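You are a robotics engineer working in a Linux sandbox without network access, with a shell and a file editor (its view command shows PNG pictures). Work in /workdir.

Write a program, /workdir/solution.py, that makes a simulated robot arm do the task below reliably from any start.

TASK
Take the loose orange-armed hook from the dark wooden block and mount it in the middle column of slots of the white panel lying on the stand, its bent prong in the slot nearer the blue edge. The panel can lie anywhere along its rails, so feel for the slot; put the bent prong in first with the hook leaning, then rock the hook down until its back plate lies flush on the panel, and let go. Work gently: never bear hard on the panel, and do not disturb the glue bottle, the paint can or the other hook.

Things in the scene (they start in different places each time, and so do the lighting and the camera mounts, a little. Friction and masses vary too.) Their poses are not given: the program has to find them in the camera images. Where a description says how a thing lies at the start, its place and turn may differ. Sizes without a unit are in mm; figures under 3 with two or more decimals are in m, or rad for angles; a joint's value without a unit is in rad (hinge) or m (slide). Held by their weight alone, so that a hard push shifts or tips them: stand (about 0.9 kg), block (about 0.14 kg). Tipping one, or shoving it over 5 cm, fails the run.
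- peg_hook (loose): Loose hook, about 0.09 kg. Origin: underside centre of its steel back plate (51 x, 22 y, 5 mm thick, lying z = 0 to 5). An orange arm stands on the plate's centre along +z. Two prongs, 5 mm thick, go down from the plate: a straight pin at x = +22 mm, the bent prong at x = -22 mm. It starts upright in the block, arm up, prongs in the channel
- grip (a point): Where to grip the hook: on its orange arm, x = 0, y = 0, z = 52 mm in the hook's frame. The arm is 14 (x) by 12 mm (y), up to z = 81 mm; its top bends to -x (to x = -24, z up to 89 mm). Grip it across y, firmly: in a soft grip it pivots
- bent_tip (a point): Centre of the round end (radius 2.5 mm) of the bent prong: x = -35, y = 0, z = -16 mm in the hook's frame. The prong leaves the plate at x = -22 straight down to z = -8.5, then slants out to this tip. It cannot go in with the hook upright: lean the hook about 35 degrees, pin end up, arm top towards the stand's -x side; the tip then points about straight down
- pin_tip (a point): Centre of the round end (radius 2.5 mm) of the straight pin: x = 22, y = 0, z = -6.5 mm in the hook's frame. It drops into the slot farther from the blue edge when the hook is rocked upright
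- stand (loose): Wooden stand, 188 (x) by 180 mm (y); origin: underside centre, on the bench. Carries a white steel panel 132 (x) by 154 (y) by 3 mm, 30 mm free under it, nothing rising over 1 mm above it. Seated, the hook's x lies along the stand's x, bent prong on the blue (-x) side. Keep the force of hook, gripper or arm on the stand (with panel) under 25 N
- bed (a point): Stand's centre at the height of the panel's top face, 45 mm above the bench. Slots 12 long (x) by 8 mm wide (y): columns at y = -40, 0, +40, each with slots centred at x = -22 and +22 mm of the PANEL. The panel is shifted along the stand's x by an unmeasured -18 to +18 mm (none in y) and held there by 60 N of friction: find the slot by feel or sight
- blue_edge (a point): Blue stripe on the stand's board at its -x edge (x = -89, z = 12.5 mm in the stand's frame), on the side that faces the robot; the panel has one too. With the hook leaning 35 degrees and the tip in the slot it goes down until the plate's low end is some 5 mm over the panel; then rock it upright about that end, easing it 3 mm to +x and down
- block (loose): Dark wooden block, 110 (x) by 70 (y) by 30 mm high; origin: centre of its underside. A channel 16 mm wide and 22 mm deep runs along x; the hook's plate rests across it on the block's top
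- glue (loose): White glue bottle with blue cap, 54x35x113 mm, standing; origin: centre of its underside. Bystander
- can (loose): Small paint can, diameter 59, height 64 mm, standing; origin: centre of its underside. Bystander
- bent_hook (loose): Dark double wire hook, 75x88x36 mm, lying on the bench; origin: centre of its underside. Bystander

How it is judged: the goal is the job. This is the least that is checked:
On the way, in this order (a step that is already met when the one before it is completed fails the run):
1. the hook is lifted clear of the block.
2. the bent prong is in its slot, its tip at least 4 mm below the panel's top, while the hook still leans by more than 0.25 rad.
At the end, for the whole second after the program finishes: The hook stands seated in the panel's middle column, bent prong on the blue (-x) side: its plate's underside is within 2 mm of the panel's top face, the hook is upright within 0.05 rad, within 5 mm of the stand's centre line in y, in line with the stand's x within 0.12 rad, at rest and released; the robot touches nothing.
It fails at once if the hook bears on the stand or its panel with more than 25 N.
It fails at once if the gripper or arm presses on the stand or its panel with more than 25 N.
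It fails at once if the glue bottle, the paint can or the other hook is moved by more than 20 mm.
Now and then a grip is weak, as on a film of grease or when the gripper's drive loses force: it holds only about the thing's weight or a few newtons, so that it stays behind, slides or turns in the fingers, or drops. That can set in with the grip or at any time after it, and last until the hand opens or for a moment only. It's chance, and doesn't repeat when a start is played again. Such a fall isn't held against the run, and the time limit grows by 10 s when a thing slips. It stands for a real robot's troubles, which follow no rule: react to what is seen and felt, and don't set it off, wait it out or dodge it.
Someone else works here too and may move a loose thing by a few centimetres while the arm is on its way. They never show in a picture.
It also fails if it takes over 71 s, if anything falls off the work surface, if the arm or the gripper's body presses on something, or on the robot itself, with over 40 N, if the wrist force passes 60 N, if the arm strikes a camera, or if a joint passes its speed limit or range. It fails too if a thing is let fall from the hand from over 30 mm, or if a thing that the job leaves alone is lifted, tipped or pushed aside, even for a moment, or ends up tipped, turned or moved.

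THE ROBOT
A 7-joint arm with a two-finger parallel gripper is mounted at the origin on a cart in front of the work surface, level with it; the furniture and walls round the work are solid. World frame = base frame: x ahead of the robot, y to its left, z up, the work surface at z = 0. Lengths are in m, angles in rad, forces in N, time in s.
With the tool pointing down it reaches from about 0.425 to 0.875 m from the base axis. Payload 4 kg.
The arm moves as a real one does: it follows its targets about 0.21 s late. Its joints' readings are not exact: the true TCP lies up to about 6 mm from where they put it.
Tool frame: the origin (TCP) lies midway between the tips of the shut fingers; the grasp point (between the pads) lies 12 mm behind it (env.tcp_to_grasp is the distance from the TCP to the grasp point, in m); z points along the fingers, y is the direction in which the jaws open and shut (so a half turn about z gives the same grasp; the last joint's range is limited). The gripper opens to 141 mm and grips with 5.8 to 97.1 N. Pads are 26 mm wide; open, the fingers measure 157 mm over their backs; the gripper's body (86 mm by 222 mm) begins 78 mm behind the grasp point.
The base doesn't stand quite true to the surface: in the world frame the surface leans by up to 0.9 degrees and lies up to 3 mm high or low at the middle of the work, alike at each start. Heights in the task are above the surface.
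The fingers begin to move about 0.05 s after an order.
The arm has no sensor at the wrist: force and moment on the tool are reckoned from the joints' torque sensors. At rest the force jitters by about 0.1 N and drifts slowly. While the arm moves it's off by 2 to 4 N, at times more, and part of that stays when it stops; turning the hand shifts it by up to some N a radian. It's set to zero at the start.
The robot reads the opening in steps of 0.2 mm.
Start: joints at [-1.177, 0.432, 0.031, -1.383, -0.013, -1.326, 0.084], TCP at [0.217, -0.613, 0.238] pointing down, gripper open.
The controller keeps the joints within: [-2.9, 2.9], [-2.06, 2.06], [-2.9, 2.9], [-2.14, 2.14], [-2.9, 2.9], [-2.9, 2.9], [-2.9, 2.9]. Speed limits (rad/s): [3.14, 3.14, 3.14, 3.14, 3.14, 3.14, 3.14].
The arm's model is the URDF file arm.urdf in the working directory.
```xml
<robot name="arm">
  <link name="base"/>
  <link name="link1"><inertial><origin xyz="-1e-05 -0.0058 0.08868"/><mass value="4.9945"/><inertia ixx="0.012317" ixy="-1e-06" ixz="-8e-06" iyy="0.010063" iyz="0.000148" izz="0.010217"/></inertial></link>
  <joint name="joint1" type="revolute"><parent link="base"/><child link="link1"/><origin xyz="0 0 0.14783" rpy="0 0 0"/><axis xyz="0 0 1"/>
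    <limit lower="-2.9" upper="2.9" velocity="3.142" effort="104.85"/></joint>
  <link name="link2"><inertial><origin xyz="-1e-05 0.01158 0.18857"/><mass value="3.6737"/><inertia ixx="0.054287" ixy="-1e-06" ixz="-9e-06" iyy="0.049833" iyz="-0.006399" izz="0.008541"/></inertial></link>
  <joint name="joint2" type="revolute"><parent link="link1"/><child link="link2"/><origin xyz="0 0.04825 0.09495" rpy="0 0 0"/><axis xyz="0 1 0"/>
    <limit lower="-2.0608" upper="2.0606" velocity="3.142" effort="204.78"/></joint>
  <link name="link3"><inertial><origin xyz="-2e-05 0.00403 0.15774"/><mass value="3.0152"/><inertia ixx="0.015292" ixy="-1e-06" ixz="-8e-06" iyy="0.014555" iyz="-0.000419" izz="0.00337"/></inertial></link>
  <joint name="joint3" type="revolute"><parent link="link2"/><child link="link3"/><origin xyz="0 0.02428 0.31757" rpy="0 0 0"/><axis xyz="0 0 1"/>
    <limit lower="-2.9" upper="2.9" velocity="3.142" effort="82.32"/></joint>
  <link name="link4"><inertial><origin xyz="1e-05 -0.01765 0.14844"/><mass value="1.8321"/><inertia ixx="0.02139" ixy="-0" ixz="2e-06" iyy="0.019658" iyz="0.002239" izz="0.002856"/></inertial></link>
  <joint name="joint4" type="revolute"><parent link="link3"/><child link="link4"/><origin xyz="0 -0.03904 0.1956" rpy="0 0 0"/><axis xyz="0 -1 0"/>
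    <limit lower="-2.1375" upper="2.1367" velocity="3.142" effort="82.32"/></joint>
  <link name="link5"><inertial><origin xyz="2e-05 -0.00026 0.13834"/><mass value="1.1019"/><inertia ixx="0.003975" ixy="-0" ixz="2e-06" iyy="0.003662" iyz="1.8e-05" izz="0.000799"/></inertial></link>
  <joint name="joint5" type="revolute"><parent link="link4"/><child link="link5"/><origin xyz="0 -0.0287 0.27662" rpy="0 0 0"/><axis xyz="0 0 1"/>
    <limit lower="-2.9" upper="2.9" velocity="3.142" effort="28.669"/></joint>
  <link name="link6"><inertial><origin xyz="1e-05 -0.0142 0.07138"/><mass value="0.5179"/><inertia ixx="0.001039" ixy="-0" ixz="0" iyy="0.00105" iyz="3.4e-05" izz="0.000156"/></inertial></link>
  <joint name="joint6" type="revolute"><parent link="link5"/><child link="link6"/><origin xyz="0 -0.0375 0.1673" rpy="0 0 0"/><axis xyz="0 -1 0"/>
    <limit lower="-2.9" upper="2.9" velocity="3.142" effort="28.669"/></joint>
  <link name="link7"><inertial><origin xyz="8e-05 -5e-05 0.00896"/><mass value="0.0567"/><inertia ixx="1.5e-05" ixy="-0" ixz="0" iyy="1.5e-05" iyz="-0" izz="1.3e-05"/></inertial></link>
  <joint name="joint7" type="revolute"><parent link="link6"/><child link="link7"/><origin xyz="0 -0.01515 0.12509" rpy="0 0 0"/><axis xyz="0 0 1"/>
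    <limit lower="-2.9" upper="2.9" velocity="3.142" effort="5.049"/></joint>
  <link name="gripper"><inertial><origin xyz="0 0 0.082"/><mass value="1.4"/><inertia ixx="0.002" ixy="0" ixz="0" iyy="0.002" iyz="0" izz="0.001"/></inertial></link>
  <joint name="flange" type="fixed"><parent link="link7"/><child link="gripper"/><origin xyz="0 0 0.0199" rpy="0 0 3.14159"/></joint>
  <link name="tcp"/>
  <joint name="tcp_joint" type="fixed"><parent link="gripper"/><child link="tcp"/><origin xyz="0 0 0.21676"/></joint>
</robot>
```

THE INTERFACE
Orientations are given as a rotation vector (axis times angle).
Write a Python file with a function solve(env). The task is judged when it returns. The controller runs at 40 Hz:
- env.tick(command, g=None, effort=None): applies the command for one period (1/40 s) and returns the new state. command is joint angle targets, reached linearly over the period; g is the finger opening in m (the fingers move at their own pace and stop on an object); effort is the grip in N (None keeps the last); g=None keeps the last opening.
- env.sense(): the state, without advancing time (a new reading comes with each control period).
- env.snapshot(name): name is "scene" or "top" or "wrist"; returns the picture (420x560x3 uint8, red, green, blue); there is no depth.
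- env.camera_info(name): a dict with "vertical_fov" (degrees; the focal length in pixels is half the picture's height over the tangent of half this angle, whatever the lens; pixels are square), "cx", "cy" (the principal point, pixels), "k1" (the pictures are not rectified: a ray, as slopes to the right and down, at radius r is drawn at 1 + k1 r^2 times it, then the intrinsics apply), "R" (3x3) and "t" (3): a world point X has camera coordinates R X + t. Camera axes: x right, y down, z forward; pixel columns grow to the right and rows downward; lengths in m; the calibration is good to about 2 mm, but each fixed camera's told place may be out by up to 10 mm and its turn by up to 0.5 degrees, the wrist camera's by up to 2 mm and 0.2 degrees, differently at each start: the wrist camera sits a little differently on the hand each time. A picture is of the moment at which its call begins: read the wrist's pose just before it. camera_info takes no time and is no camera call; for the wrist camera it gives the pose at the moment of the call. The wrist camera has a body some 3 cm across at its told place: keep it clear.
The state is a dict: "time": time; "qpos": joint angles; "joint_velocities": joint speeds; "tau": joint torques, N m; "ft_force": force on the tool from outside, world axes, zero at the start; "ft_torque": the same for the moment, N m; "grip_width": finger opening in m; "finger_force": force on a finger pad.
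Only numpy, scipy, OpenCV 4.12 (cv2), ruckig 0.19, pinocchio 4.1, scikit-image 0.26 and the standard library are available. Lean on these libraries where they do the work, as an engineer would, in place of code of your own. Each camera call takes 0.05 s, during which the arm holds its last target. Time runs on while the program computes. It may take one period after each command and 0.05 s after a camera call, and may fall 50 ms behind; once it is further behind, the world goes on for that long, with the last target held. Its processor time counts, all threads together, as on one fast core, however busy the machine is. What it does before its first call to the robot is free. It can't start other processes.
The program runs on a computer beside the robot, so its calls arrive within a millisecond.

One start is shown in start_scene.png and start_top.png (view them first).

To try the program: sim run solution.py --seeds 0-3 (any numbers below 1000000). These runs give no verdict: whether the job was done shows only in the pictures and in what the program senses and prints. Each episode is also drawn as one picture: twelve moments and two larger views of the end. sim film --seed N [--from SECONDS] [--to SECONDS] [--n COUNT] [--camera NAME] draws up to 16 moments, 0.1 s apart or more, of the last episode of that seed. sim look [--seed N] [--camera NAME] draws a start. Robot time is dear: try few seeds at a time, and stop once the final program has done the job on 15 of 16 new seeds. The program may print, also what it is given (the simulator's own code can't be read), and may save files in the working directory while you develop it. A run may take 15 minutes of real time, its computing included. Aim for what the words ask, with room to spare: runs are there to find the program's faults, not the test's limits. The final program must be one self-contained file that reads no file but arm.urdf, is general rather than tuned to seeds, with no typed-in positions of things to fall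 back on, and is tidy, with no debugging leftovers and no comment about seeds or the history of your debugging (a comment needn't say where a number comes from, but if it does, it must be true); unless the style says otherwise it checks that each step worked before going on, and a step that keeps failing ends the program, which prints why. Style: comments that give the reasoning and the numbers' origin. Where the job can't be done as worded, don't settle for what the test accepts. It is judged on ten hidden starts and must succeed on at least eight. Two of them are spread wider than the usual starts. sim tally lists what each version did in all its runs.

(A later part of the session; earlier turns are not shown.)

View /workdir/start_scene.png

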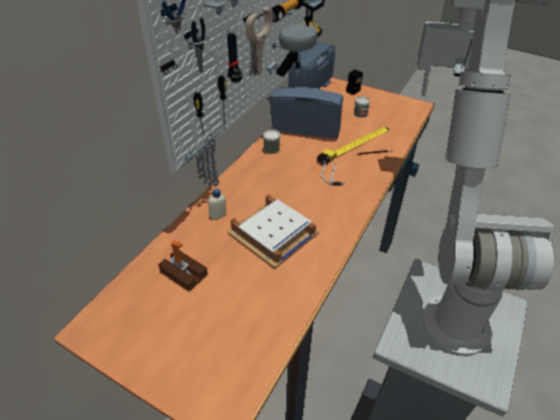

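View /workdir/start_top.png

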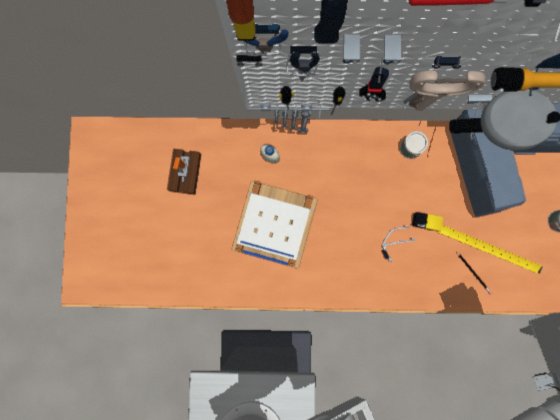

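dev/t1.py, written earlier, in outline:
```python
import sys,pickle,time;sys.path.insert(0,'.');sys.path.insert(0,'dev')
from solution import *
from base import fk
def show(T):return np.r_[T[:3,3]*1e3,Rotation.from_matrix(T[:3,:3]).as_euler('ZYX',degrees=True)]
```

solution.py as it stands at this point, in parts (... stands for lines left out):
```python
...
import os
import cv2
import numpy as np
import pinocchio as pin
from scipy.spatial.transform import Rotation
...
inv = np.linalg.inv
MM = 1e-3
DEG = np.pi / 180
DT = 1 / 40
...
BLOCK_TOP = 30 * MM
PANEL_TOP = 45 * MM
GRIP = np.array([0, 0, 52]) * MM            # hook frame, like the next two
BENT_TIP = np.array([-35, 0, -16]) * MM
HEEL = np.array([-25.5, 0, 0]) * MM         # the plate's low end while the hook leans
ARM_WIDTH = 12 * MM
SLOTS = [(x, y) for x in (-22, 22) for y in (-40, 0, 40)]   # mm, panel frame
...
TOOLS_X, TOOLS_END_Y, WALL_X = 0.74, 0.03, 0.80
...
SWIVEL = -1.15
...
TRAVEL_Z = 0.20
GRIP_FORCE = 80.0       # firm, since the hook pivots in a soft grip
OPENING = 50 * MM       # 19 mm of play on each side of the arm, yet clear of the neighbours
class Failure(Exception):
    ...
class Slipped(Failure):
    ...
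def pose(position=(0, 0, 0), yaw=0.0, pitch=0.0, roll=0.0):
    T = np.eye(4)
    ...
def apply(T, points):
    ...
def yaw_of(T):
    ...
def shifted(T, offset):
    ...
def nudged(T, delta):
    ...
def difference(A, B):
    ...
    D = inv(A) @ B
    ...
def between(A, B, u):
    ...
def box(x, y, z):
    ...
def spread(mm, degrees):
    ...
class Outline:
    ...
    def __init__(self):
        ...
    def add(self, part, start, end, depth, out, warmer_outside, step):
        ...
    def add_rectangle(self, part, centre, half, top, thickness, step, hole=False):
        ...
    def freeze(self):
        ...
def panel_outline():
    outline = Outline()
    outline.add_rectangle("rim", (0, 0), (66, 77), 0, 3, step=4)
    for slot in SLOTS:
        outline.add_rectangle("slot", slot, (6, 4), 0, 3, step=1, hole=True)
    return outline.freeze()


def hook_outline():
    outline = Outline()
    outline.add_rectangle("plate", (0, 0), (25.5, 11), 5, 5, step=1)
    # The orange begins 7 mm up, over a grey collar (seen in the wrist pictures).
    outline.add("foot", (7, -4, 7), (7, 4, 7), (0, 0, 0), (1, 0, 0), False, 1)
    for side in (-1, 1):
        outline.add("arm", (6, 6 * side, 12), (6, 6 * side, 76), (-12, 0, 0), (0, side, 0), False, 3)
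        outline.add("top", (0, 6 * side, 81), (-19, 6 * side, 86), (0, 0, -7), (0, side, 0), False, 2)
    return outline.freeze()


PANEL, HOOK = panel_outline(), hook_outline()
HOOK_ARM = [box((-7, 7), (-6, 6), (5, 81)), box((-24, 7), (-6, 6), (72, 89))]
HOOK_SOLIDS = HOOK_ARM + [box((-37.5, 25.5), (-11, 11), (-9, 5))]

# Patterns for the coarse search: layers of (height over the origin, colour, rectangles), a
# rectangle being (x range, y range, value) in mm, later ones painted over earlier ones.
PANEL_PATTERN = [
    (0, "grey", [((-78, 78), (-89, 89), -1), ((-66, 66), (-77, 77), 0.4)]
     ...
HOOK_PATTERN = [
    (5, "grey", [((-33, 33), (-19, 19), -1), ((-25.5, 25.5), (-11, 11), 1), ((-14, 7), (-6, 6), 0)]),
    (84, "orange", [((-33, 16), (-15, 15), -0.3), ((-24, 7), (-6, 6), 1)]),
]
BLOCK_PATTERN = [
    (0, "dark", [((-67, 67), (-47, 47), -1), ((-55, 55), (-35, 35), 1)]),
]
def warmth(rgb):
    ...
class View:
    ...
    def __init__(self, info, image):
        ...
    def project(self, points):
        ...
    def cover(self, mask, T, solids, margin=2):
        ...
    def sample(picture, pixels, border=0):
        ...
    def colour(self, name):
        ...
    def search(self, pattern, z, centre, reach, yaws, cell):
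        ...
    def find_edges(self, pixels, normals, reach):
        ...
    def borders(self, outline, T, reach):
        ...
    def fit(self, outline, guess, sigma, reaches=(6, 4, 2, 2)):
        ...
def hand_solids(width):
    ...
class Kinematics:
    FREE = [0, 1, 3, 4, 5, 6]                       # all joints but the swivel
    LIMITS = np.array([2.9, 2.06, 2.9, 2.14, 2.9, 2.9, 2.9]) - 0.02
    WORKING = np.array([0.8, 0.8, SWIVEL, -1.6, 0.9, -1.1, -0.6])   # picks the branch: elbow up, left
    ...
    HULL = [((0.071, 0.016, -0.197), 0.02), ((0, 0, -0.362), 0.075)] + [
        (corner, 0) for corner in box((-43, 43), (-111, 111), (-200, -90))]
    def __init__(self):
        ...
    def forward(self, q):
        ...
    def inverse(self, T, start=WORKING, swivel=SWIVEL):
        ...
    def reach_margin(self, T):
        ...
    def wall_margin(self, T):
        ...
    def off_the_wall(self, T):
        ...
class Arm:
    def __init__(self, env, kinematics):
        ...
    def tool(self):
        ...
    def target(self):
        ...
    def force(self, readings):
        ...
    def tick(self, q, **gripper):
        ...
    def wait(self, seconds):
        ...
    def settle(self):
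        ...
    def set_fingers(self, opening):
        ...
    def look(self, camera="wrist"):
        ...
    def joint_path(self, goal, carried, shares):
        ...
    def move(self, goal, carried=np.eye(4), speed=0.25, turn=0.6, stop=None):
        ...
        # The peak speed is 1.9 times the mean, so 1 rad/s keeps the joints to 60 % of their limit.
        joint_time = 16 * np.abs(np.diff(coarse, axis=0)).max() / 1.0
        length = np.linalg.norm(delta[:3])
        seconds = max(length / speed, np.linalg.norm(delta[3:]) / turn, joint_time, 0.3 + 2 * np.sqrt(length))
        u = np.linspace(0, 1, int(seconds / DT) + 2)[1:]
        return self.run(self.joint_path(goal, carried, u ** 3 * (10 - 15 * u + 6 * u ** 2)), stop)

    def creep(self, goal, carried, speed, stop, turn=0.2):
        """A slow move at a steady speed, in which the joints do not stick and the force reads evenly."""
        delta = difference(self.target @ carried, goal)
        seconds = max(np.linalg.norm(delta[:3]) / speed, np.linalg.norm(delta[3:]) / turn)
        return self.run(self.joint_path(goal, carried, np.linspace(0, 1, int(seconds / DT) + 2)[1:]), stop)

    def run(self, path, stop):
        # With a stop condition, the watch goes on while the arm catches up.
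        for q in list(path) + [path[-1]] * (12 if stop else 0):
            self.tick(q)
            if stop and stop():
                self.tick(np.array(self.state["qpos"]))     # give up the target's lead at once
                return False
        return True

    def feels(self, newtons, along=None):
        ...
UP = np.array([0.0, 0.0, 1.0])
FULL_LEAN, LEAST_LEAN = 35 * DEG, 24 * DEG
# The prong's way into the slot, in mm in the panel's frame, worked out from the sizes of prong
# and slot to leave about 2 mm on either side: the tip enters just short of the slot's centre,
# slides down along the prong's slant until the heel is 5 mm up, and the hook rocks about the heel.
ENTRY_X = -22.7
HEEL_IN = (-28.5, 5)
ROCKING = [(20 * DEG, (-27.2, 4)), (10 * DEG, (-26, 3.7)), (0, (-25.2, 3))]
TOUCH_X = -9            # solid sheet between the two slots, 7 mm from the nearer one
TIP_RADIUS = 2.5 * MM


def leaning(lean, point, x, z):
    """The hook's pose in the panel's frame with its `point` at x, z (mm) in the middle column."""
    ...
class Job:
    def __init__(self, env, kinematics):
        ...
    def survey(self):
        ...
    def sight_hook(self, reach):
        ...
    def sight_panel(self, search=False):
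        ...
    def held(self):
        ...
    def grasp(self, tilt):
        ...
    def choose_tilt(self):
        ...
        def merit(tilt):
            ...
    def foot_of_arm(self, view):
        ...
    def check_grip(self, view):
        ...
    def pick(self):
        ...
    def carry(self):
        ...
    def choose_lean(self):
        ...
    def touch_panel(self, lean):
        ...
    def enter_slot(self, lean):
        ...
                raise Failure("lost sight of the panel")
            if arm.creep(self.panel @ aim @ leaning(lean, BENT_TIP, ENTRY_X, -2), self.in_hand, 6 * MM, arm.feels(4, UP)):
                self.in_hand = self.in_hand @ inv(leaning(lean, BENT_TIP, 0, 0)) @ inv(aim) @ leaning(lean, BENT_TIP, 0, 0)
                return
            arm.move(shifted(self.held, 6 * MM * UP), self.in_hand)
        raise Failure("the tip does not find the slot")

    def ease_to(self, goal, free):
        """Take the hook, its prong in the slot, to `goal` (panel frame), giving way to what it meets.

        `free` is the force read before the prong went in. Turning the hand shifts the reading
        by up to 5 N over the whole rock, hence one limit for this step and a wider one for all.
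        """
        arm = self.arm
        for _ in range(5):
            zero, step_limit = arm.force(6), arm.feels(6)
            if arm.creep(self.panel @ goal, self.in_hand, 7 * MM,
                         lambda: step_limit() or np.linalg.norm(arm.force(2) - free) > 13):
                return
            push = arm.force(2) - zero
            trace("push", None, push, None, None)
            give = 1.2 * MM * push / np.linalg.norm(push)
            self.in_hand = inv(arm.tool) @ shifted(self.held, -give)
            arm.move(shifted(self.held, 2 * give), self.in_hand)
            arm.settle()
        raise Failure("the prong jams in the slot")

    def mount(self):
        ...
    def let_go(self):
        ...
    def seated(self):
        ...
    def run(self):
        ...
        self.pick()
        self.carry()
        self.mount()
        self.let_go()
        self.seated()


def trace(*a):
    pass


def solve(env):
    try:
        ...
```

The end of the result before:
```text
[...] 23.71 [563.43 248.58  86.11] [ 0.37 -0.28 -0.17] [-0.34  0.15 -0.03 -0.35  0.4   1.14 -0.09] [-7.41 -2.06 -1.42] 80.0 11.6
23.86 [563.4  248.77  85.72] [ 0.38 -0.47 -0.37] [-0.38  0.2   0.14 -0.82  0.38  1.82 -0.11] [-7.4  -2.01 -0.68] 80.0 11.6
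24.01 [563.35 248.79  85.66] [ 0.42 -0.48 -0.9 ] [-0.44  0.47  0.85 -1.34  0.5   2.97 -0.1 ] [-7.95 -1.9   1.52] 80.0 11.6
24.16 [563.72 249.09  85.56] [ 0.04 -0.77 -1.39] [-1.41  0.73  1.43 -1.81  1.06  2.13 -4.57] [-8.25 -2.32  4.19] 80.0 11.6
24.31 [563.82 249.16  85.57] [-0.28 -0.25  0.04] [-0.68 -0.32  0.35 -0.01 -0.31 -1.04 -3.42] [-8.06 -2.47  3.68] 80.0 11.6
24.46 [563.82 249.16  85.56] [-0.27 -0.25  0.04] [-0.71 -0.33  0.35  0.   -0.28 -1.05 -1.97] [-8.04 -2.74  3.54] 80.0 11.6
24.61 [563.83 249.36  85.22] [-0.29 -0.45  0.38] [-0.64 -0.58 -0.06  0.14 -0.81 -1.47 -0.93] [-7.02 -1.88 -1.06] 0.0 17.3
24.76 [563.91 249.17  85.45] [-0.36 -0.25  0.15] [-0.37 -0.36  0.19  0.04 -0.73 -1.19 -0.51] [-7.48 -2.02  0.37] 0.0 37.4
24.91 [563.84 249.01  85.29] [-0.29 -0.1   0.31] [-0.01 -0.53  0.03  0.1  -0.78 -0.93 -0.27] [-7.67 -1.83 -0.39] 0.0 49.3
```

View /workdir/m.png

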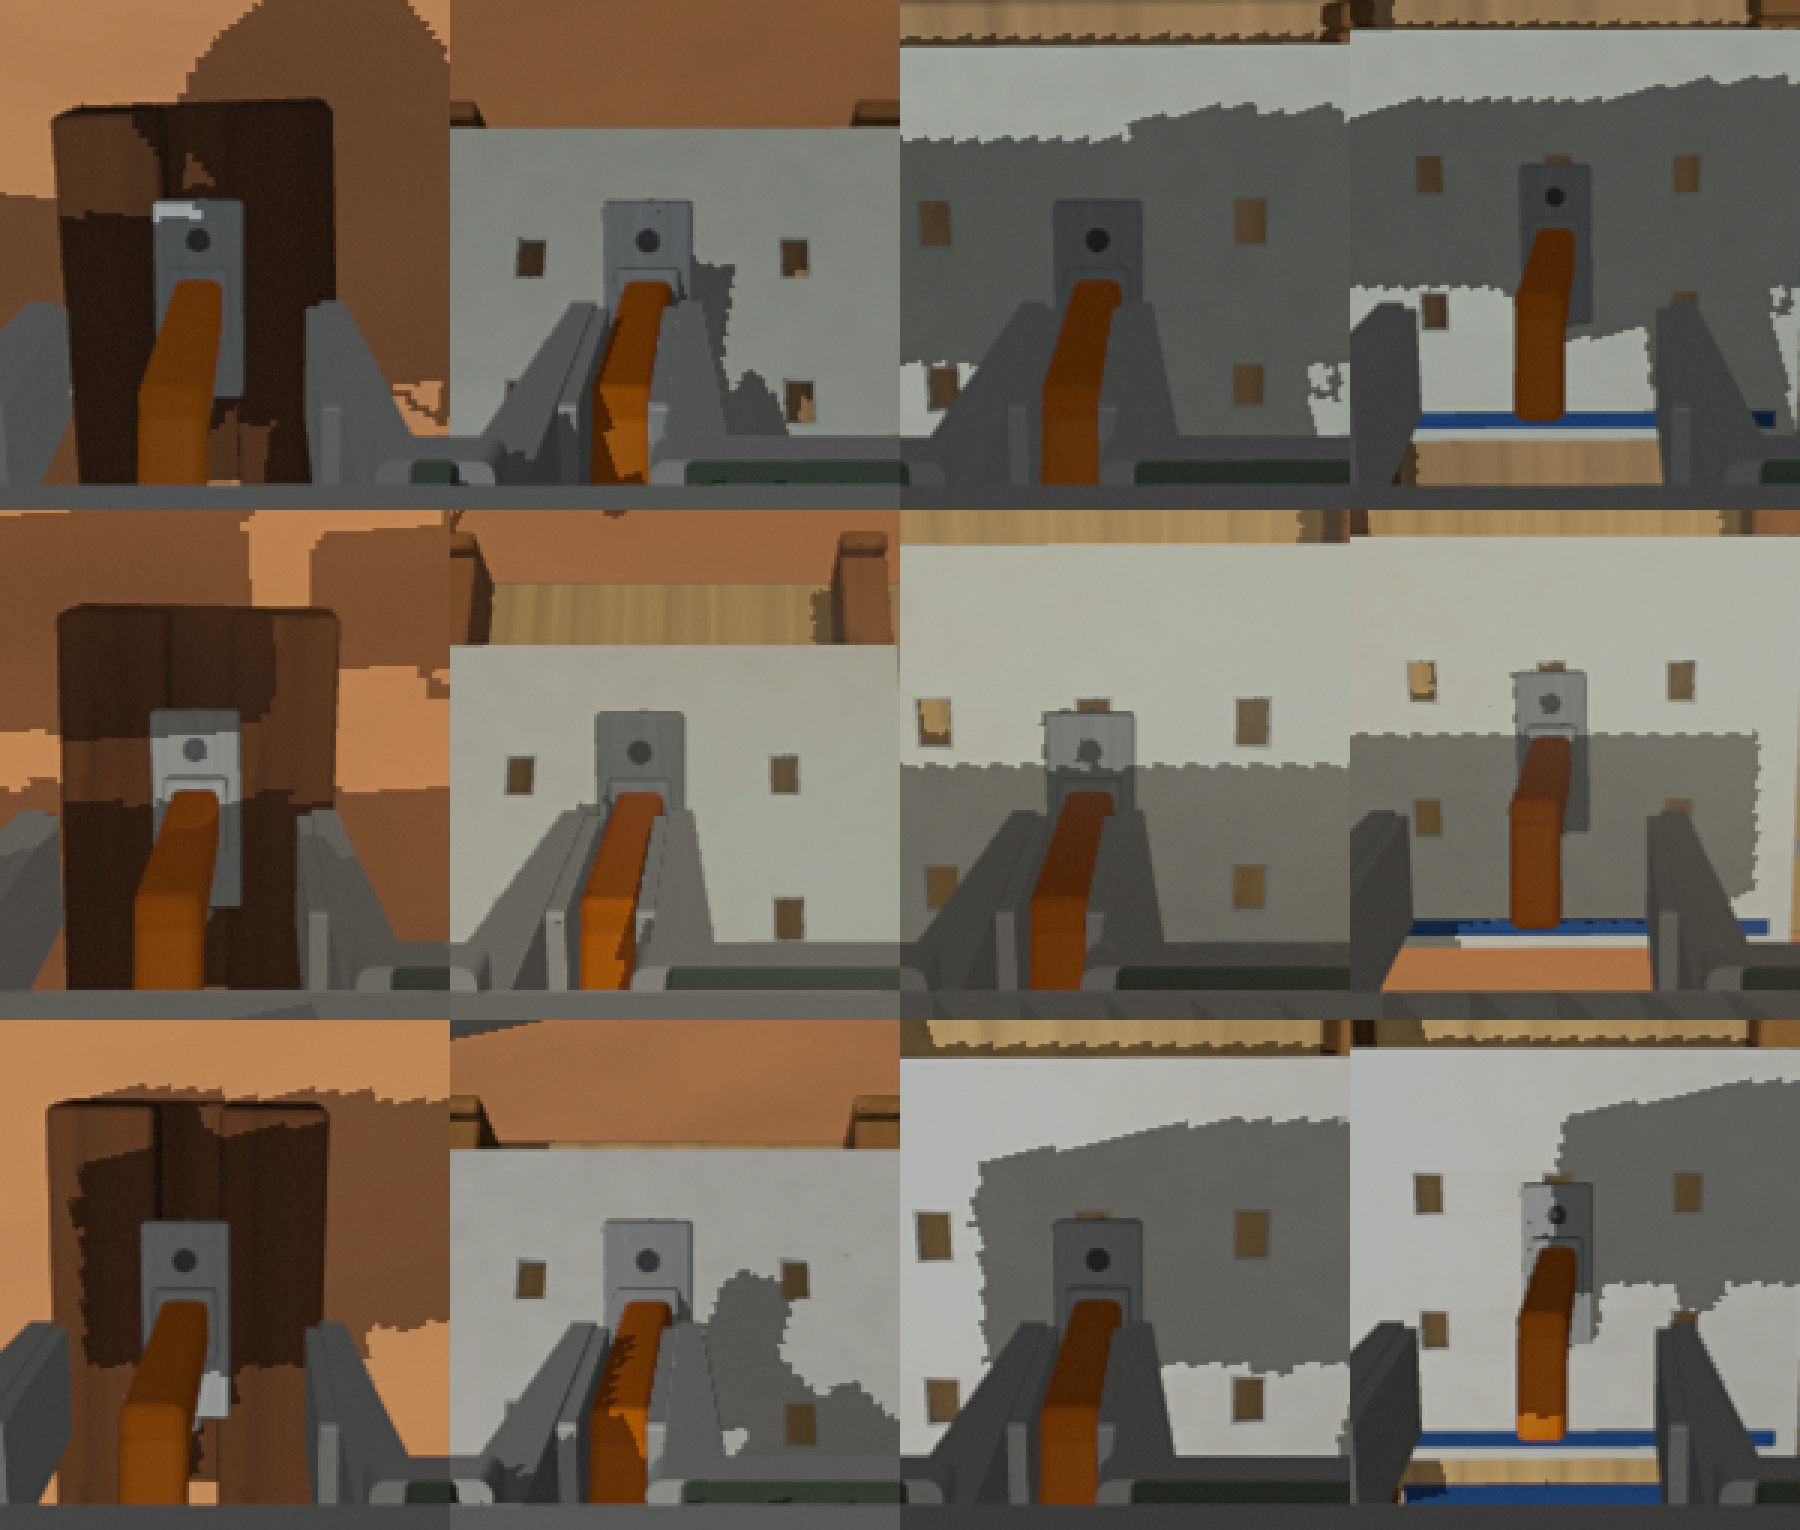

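```bash
cd /workdir; cat > dev/t2.py <<'E'
import sys,pickle;sys.path.insert(0,'.');sys.path.insert(0,'dev')
from t1 import *
import solution as S
# calibrate the look of the arm against poses fitted from the plate alone
o=Outline();o.add_rectangle("plate",(0,0),(25.5,11),5,5,step=1);o.freeze()
e=Outline()
e.add("foot",(7,-4,7),(7,4,7),(0,0,0),(1,0,0),False,1)
for s in(-1,1):
    e.add("arm%d"%s,(6,6*s,12),(6,6*s,76),(-12,0,0),(0,s,0),False,3)
    e.add("top%d"%s,(0,6*s,81),(-19,6*s,86),(0,0,-7),(0,s,0),False,2)
e.add("end",(-24,-4,86),(-24,4,86),(0,0,-7),(-1,0,0),False,1);e.freeze()
for k in [71145,74021,66185]:
    log,pics=pickle.load(open(f'dev/r_{k}.pkl','rb'))
    H=View(*pics[0][2::2]).search(HOOK_PATTERN,.03,(.58,0),(.22,.5),np.arange(-180,180,10)*DEG,.0025)[0]
    for p in pics[1:3]+pics[-1:]:
        v=View(p[2],p[4]);v.cover(v.hidden,fk(p[3]['qpos']),hand_solids(p[3]['grip_width']),0)
        if p is pics[-1]:
            P=View(*pics[0][2::2]).search(PANEL_PATTERN,.045,(.58,0),(.22,.5),np.arange(-60,61,5)*DEG,.003)[0]
            P=v.search(PANEL_PATTERN,.045,P[:2,3],.06,yaw_of(P)+np.arange(-20,21,2.5)*DEG,.002)[0];H=v.fit(PANEL,P,spread((5,5,5),(1,1,5)))[0]
        else:
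            H=v.search(HOOK_PATTERN,.03,H[:2,3],.06,yaw_of(H)+np.arange(-30,31,5)*DEG,.001)[0];H=v.fit(HOOK,H,spread((5,5,3),(.7,.7,8)))[0]
        _,px,n,off,f,vis=v.borders(e,H,5)
        print(k,[(str(a),int((f&(e.part==a)).sum()),round(float(np.median(off[f&(e.part==a)])),2)) for a in np.unique(e.part)])
E
python3 dev/t2.py 2>/dev/null
```

```text
71145 [('arm-1', 22, 0.9), ('arm1', 22, 0.45), ('end', 9, 2.78), ('foot', 9, 0.55), ('top-1', 11, 0.15), ('top1', 11, 0.12)]
71145 [('arm-1', 22, 0.83), ('arm1', 22, 0.57), ('end', 0, nan), ('foot', 9, 0.47), ('top-1', 11, 0.06), ('top1', 11, 0.11)]
71145 [('arm-1', 22, 1.92), ('arm1', 22, -0.49), ('end', 9, 2.66), ('foot', 9, 0.64), ('top-1', 11, 2.53), ('top1', 11, -1.17)]
74021 [('arm-1', 22, 0.51), ('arm1', 22, 0.39), ('end', 9, 3.9), ('foot', 9, 0.0), ('top-1', 11, 0.42), ('top1', 11, 0.43)]
74021 [('arm-1', 22, 1.01), ('arm1', 22, 0.5), ('end', 0, nan), ('foot', 9, 0.31), ('top-1', 11, 0.07), ('top1', 11, 0.08)]
74021 [('arm-1', 22, 0.41), ('arm1', 22, 0.73), ('end', 9, 3.04), ('foot', 9, 0.55), ('top-1', 11, 0.4), ('top1', 11, 0.84)]
66185 [('arm-1', 22, 1.39), ('arm1', 22, 0.69), ('end', 9, 3.16), ('foot', 9, 0.59), ('top-1', 11, 0.66), ('top1', 11, 0.2)]
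66185 [('arm-1', 22, 1.46), ('arm1', 22, 0.88), ('end', 0, nan), ('foot', 9, 0.48), ('top-1', 11, 0.75), ('top1', 11, 0.27)]
66185 [('arm-1', 22, 1.69), ('arm1', 22, 0.67), ('end', 9, 2.56), ('foot', 9, 0.39), ('top-1', 11, 1.81), ('top1', 11, 0.13)]
```

```bash
cd /workdir; python3 - <<'E'
s=open('solution.py').read()
def rep(a,b):
    global s
    assert s.count(a)==1,a
    s=s.replace(a,b)
a=s.index("def hook_outline");b=s.index("HOOK_ARM = ")
s=s[:a]+'''def hook_outline(with_plate):
    """The orange arm's edges are rounded, so its figures here, matched to wrist pictures, are a
    little under the nominal ones. The plate shows against wood but not against the panel."""
    outline = Outline()
    if with_plate:
        outline.add_rectangle("plate", (0, 0), (25.5, 11), 5, 5, step=1)
    outline.add("foot", (6.7, -4, 7), (6.7, 4, 7), (0, 0, 0), (1, 0, 0), False, 1)
    outline.add("end", (-22.5, -4, 84), (-22.5, 4, 84), (0, 0, -6), (-1, 0, 0), False, 1)
    for side in (-1, 1):
        outline.add("arm", (5, 5.6 * side, 12), (5, 5.6 * side, 76), (-10, 0, 0), (0, side, 0), False, 3)
        outline.add("top", (0, 5.8 * side, 81), (-19, 5.8 * side, 86), (0, 0, -7), (0, side, 0), False, 2)
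    return outline.freeze()


PANEL, HOOK, HOOK_ON_PANEL = panel_outline(), hook_outline(True), hook_outline(False)
'''+s[b:]
rep('''ROCKING = [(20 * DEG, (-27.2, 4)), (10 * DEG, (-26, 3.7)), (0, (-25.2, 3))]''','''ROCKING = [(15 * DEG, (-26.6, 4)), (0, (-25.2, 3.2))]''')
a=s.index("    def creep(");b=s.index("    def run(self, path")
s=s[:a]+'''    def creep(self, goal, carried, speed, stop):
        """A slow move at a steady speed, in which the joints do not stick and the force reads evenly."""
        seconds = np.linalg.norm(difference(self.target @ carried, goal)[:3]) / speed
        return self.run(self.joint_path(goal, carried, np.linspace(0, 1, int(seconds / DT) + 2)[1:]), stop)

'''+s[b:]
a=s.index("    def ease_to(");b=s.index("def trace(")
s=s[:a]+'''    def ease_to(self, lean, heel, free):
        """With the prong in the slot, take the heel to its place, giving way to what the hook meets.

        `free` is the force read before the prong went in. Turning the hand shifts the reading
        by up to 5 N over the whole rock, hence one limit for this step and a wider one for all.
        """
        arm = self.arm
        for _ in range(5):
            zero, step_limit = arm.force(6), arm.feels(6)
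            if arm.move(self.panel @ leaning(lean, HEEL, *heel) @ pose(HEEL), self.in_hand @ pose(HEEL),
                        speed=6 * MM, turn=0.13,
                        stop=lambda: step_limit() or np.linalg.norm(arm.force(2) - free) > 13):
                return
            push = arm.force(2) - zero
            trace("push", None, push, None, None)
            give = 1.2 * MM * push / np.linalg.norm(push)
            self.in_hand = inv(arm.tool) @ shifted(self.held, -give)
            arm.move(shifted(self.held, 2 * give), self.in_hand)
            arm.settle()
        raise Failure("the prong jams in the slot")

    def mount(self):
        arm = self.arm
        lean = self.choose_lean()
        trace("lean", None, lean / DEG, None, None)
        self.touch_panel(lean)
        self.enter_slot(lean)
        free = arm.force(6)
        for lean, heel in [(lean, HEEL_IN)] + ROCKING:
            self.ease_to(lean, heel, free)
            self.sight_panel()
            trace("rock", inv(self.panel) @ self.held @ pose(HEEL), arm.force(3) - free, None, None)
        if arm.creep(self.panel @ pose((0, 0, -4 * MM)), self.in_hand, 4 * MM, arm.feels(3.5, UP)):
            raise Failure("the plate did not meet the panel")
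        trace("seat", inv(self.panel) @ self.held, 0, None, None)

    def let_go(self):
        arm = self.arm
        arm.holding = False
        arm.settle()
        arm.set_fingers(OPENING)
        arm.move(self.kin.off_the_wall(shifted(arm.target, 70 * MM * UP)), speed=0.1)
        arm.settle()

    def seated(self):
        self.sight_panel()
        view = self.arm.look()
        hook, share = view.fit(HOOK_ON_PANEL, self.panel, spread((3, 3, 1), (3, 3, 3)))
        trace("final", inv(self.panel) @ hook, share, view, None)
        return True

    def put_back(self):
        """Stand the hook in the block again, however it now hangs in the fingers."""
        arm = self.arm
        arm.move(shifted(self.held, (TRAVEL_Z - GRIP[2] - self.held[2, 3]) * UP), self.in_hand, speed=0.1)
        arm.move(self.kin.off_the_wall(self.hook @ pose((-0.05, 0, TRAVEL_Z - GRIP[2] - BLOCK_TOP)) @ inv(self.in_hand)))
        arm.settle()
        arm.look()
        arm.move(self.hook @ pose((0, 0, 45 * MM)), self.in_hand)
        arm.settle()
        arm.look()
        arm.creep(self.hook, self.in_hand, 12 * MM, arm.feels(3, UP))
        arm.look()
        self.let_go()

    def run(self):
        self.survey()
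        for _ in range(3):
            try:
                self.pick()
                self.carry()
                self.mount()
                self.let_go()
                self.seated()
                return
            except Slipped as reason:
                print(reason)
                self.arm.look("scene")
                self.arm.look("top")
                if not self.arm.holding:
                    self.arm.wait(1)
                    self.arm.look()
                    raise
                self.put_back()


'''+s[b:]
open('solution.py','w').write(s)
E
cat solution.py dev/wrap.py > devsol.py; sim run devsol.py --seeds 3-12 > o.txt; grep -v -E " (hook|panel) \[" o.txt
```

```text
seed 3: ran (6.85 s, 0.07 s of it while the program computed)
  peaks (forces smoothed over 0.04 s; joint_speed as a share of its limit): {'wrist_N': 1.37, 'joint_speed': 0.58}; upsets: ['stand was moved 25 mm at 1.9 s']
  printed:
    0.1 tilt [501.56  55.34  70.54 -20.     5.   180.  ] [0.13 0.06]
    Stopped: lost sight of the hook.
    log 81066
seed 4: ran (7.77 s, 0.07 s of it while the program computed)
  peaks (forces smoothed over 0.04 s; joint_speed as a share of its limit): {'wrist_N': 1.56, 'joint_speed': 0.58}
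  printed:
    0.1 tilt [516.51 274.83  70.54  10.     5.   180.  ] [0.17 0.05]
    Stopped: lost sight of the hook.
    log 72510
seed 5: ran (29.5 s, 0.07 s of it while the program computed)
  peaks (forces smoothed over 0.04 s; joint_speed as a share of its limit): {'wrist_N': 3.68, 'joint_speed': 0.57}
  printed:
    0.1 tilt [610.  -70.   70.5 -30.    0.  180. ] [0.04 0.09]
    5.42 finger 80.1 0.011592
    5.6 inhand [  0.01   0.31  40.33   0.09   0.03 179.96] 1.0
    9.4 lean  35.0
    13.4 touch  0.722
    19.2 rock [-28.59  -0.19   5.28  -0.07 -34.98   0.13] [ 0.01 -0.01 -0.25]
    22.3 rock [-26.73  -0.48   4.89  -0.06 -14.99  -0.01] [2.96 0.06 1.92]
    24.7 rock [-25.03  -0.85   3.67  -0.12  -0.15   0.02] [ 2.8  -0.63  2.28]
    25.9 seat [ 0.76  0.36  0.84  0.03 -0.14  0.  ] 0.0
    26.35 finger 0.0 0.012512
    28.2 final [ 0.41  1.02 -0.29 -1.39 -0.5   0.4 ] 0.976
    log 75075
seed 6: ran (6.23 s, 0.08 s of it while the program computed)
  peaks (forces smoothed over 0.04 s; joint_speed as a share of its limit): {'wrist_N': 1.64, 'joint_speed': 0.49}
  printed:
    0.1 tilt [ 543.5 -190.    70.6    0.     7.5  180. ] [0.07 0.14]
    Stopped: lost sight of the hook.
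    log 108868
seed 7: ran (7.92 s, 0.07 s of it while the program computed)
  peaks (forces smoothed over 0.04 s; joint_speed as a share of its limit): {'wrist_N': 1.5, 'joint_speed': 0.59}
  printed:
    0.1 tilt [519.51 304.91  70.51  10.     2.5  180.  ] [0.18 0.06]
    Stopped: lost sight of the hook.
    log 101839
seed 8: ran (6.21 s, 0.06 s of it while the program computed)
  peaks (forces smoothed over 0.04 s; joint_speed as a share of its limit): {'wrist_N': 1.76, 'joint_speed': 0.43}
  printed:
    0.1 tilt [ 533.5 -275.    70.6    0.     7.5  180. ] [0.08 0.05]
    Stopped: lost sight of the hook.
    log 81464
seed 9: ran (35.73 s, 0.06 s of it while the program computed)
  peaks (forces smoothed over 0.04 s; joint_speed as a share of its limit): {'wrist_N': 4.02, 'joint_speed': 0.59}; upsets: ['stand was moved 22 mm at 11.5 s']
  printed:
    0.1 tilt [574.47 192.85  70.67  10.   -10.   180.  ] [0.17 0.02]
    7.26 finger 80.1 0.011592
    7.4 inhand [ -8.84   0.58  39.46   0.15  -9.7  179.93] 1.0
    11.5 lean  35.0
    19.8 touch  1.549
    25.7 rock [-28.7    0.09   5.27  -0.   -35.05  -0.09] [-0.06 -0.11  0.39]
    28.7 rock [-26.9    0.43   3.39  -0.11 -15.05  -0.04] [ 0.34 -0.1   0.18]
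    31.1 rock [-25.71   0.12   2.9    0.04   0.01   0.06] [ 0.71  0.27 -0.04]
    32.2 seat [ 0.82 -0.31  0.85  0.08 -0.06 -0.05] 0.0
    32.58 finger 0.0 0.012512
    34.4 final [ 0.32  1.16 -0.2  -0.96  0.02  1.18] 0.973
    log 70394
seed 10: ran (29.56 s, 0.06 s of it while the program computed)
  peaks (forces smoothed over 0.04 s; joint_speed as a share of its limit): {'wrist_N': 4.16, 'joint_speed': 0.41}
  printed:
    0.1 tilt [ 490.  -247.5   70.5   10.     0.   180. ] [0.16 0.03]
    5.56 finger 80.0 0.011592
    5.7 inhand [  0.08  -1.51  40.2    0.03  -0.03 179.99] 1.0
    9.7 lean  35.0
    11.6 foot  [ 0.6  -0.01]
    13.7 touch  1.59
    15.1 foot  [ 0.74 -0.01]
    19.6 foot  [ 0.77 -0.01]
    19.6 rock [-28.59   0.05   5.31  -0.09 -34.92   0.13] [-0.67 -0.42  0.07]
    22.6 foot  [ 0.46 -0.01]
    22.6 rock [-26.15  -0.24   4.22   0.13 -15.05  -0.1 ] [-0.57 -0.77  0.5 ]
    25.0 foot  [ 0.36 -0.01]
    25.0 rock [-24.85  -1.16   3.29  -0.07  -0.04  -0.12] [-0.82 -0.12  1.05]
    26.0 seat [ 1.02  0.45  1.05  0.08 -0.1  -0.04] 0.0
    26.41 finger 0.0 0.012512
    28.3 final [ 0.44  0.61 -0.12  0.48 -0.25 -0.1 ] 0.988
    log 87307
seed 11: ran (29.42 s, 0.07 s of it while the program computed)
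  peaks (forces smoothed over 0.04 s; joint_speed as a share of its limit): {'wrist_N': 3.8, 'joint_speed': 0.58}
  printed:
    0.1 tilt [517.5  60.   70.5 -20.    0.  180. ] [0.14 0.04]
    6.07 finger 80.0 0.011592
    6.2 inhand [ -0.65   0.72  39.83   0.11   0.22 179.99] 1.0
    9.8 lean  35.0
    13.6 touch  3.781
    15.1 foot  [0.41 0.05]
    19.5 foot  [0.41 0.05]
    19.5 rock [-28.55   0.01   4.92  -0.   -35.08  -0.02] [ 0.38  0.16 -0.63]
    22.5 foot  [0.49 0.05]
    22.5 rock [-26.37   0.55   3.1   -0.12 -15.01   0.01] [ 0.75  1.1  -0.58]
    24.9 rock [-25.4    0.     2.78  -0.03   0.04  -0.01] [ 1.51  0.97 -1.01]
    25.8 seat [ 1.03 -0.05  0.81  0.07 -0.01 -0.05] 0.0
    26.27 finger 0.0 0.012512
    28.1 final [ 0.37  0.49 -0.27 -1.28 -0.07  0.34] 0.988
    log 87825
seed 12: ran (30.92 s, 0.07 s of it while the program computed)
  peaks (forces smoothed over 0.04 s; joint_speed as a share of its limit): {'wrist_N': 3.99, 'joint_speed': 0.59}
  printed:
    0.1 tilt [522.5 295.   70.5 -20.    0.  180. ] [0.2  0.04]
    7.00 finger 80.1 0.011592
    7.2 inhand [ -0.5   -0.22  40.29   0.11   0.04 179.99] 1.0
    11.1 lean  35.0
    15.1 touch  2.334
    20.9 rock [-28.77   0.16   5.61   0.02 -34.99  -0.04] [0.98 0.91 0.12]
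    24.0 rock [-27.42  -0.15   3.77  -0.07 -14.98  -0.05] [ 0.26 -0.49 -0.81]
    26.4 rock [-25.87  -0.17   3.34   0.1    0.02   0.02] [-0.22  0.84 -0.29]
    27.4 seat [ 0.58  0.01  1.27  0.12 -0.03 -0.02] 0.0
    27.77 finger 0.0 0.012512
    29.6 final [-0.11  0.48 -0.2  -0.68 -0.19  0.14] 1.0
    log 98707
seed 3 drawn, picture: /workdir/pics/film_17_3.png
seed 4 drawn, picture: /workdir/pics/film_17_4.png
seed 5 drawn, picture: /workdir/pics/film_17_5.png
seed 6 drawn, picture: /workdir/pics/film_17_6.png
seed 7 drawn, picture: /workdir/pics/film_17_7.png
seed 8 drawn, picture: /workdir/pics/film_17_8.png
seed 9 drawn, picture: /workdir/pics/film_17_9.png
seed 10 drawn, picture: /workdir/pics/film_17_10.png
seed 11 drawn, picture: /workdir/pics/film_17_11.png
seed 12 drawn, picture: /workdir/pics/film_17_12.png
10 run
```

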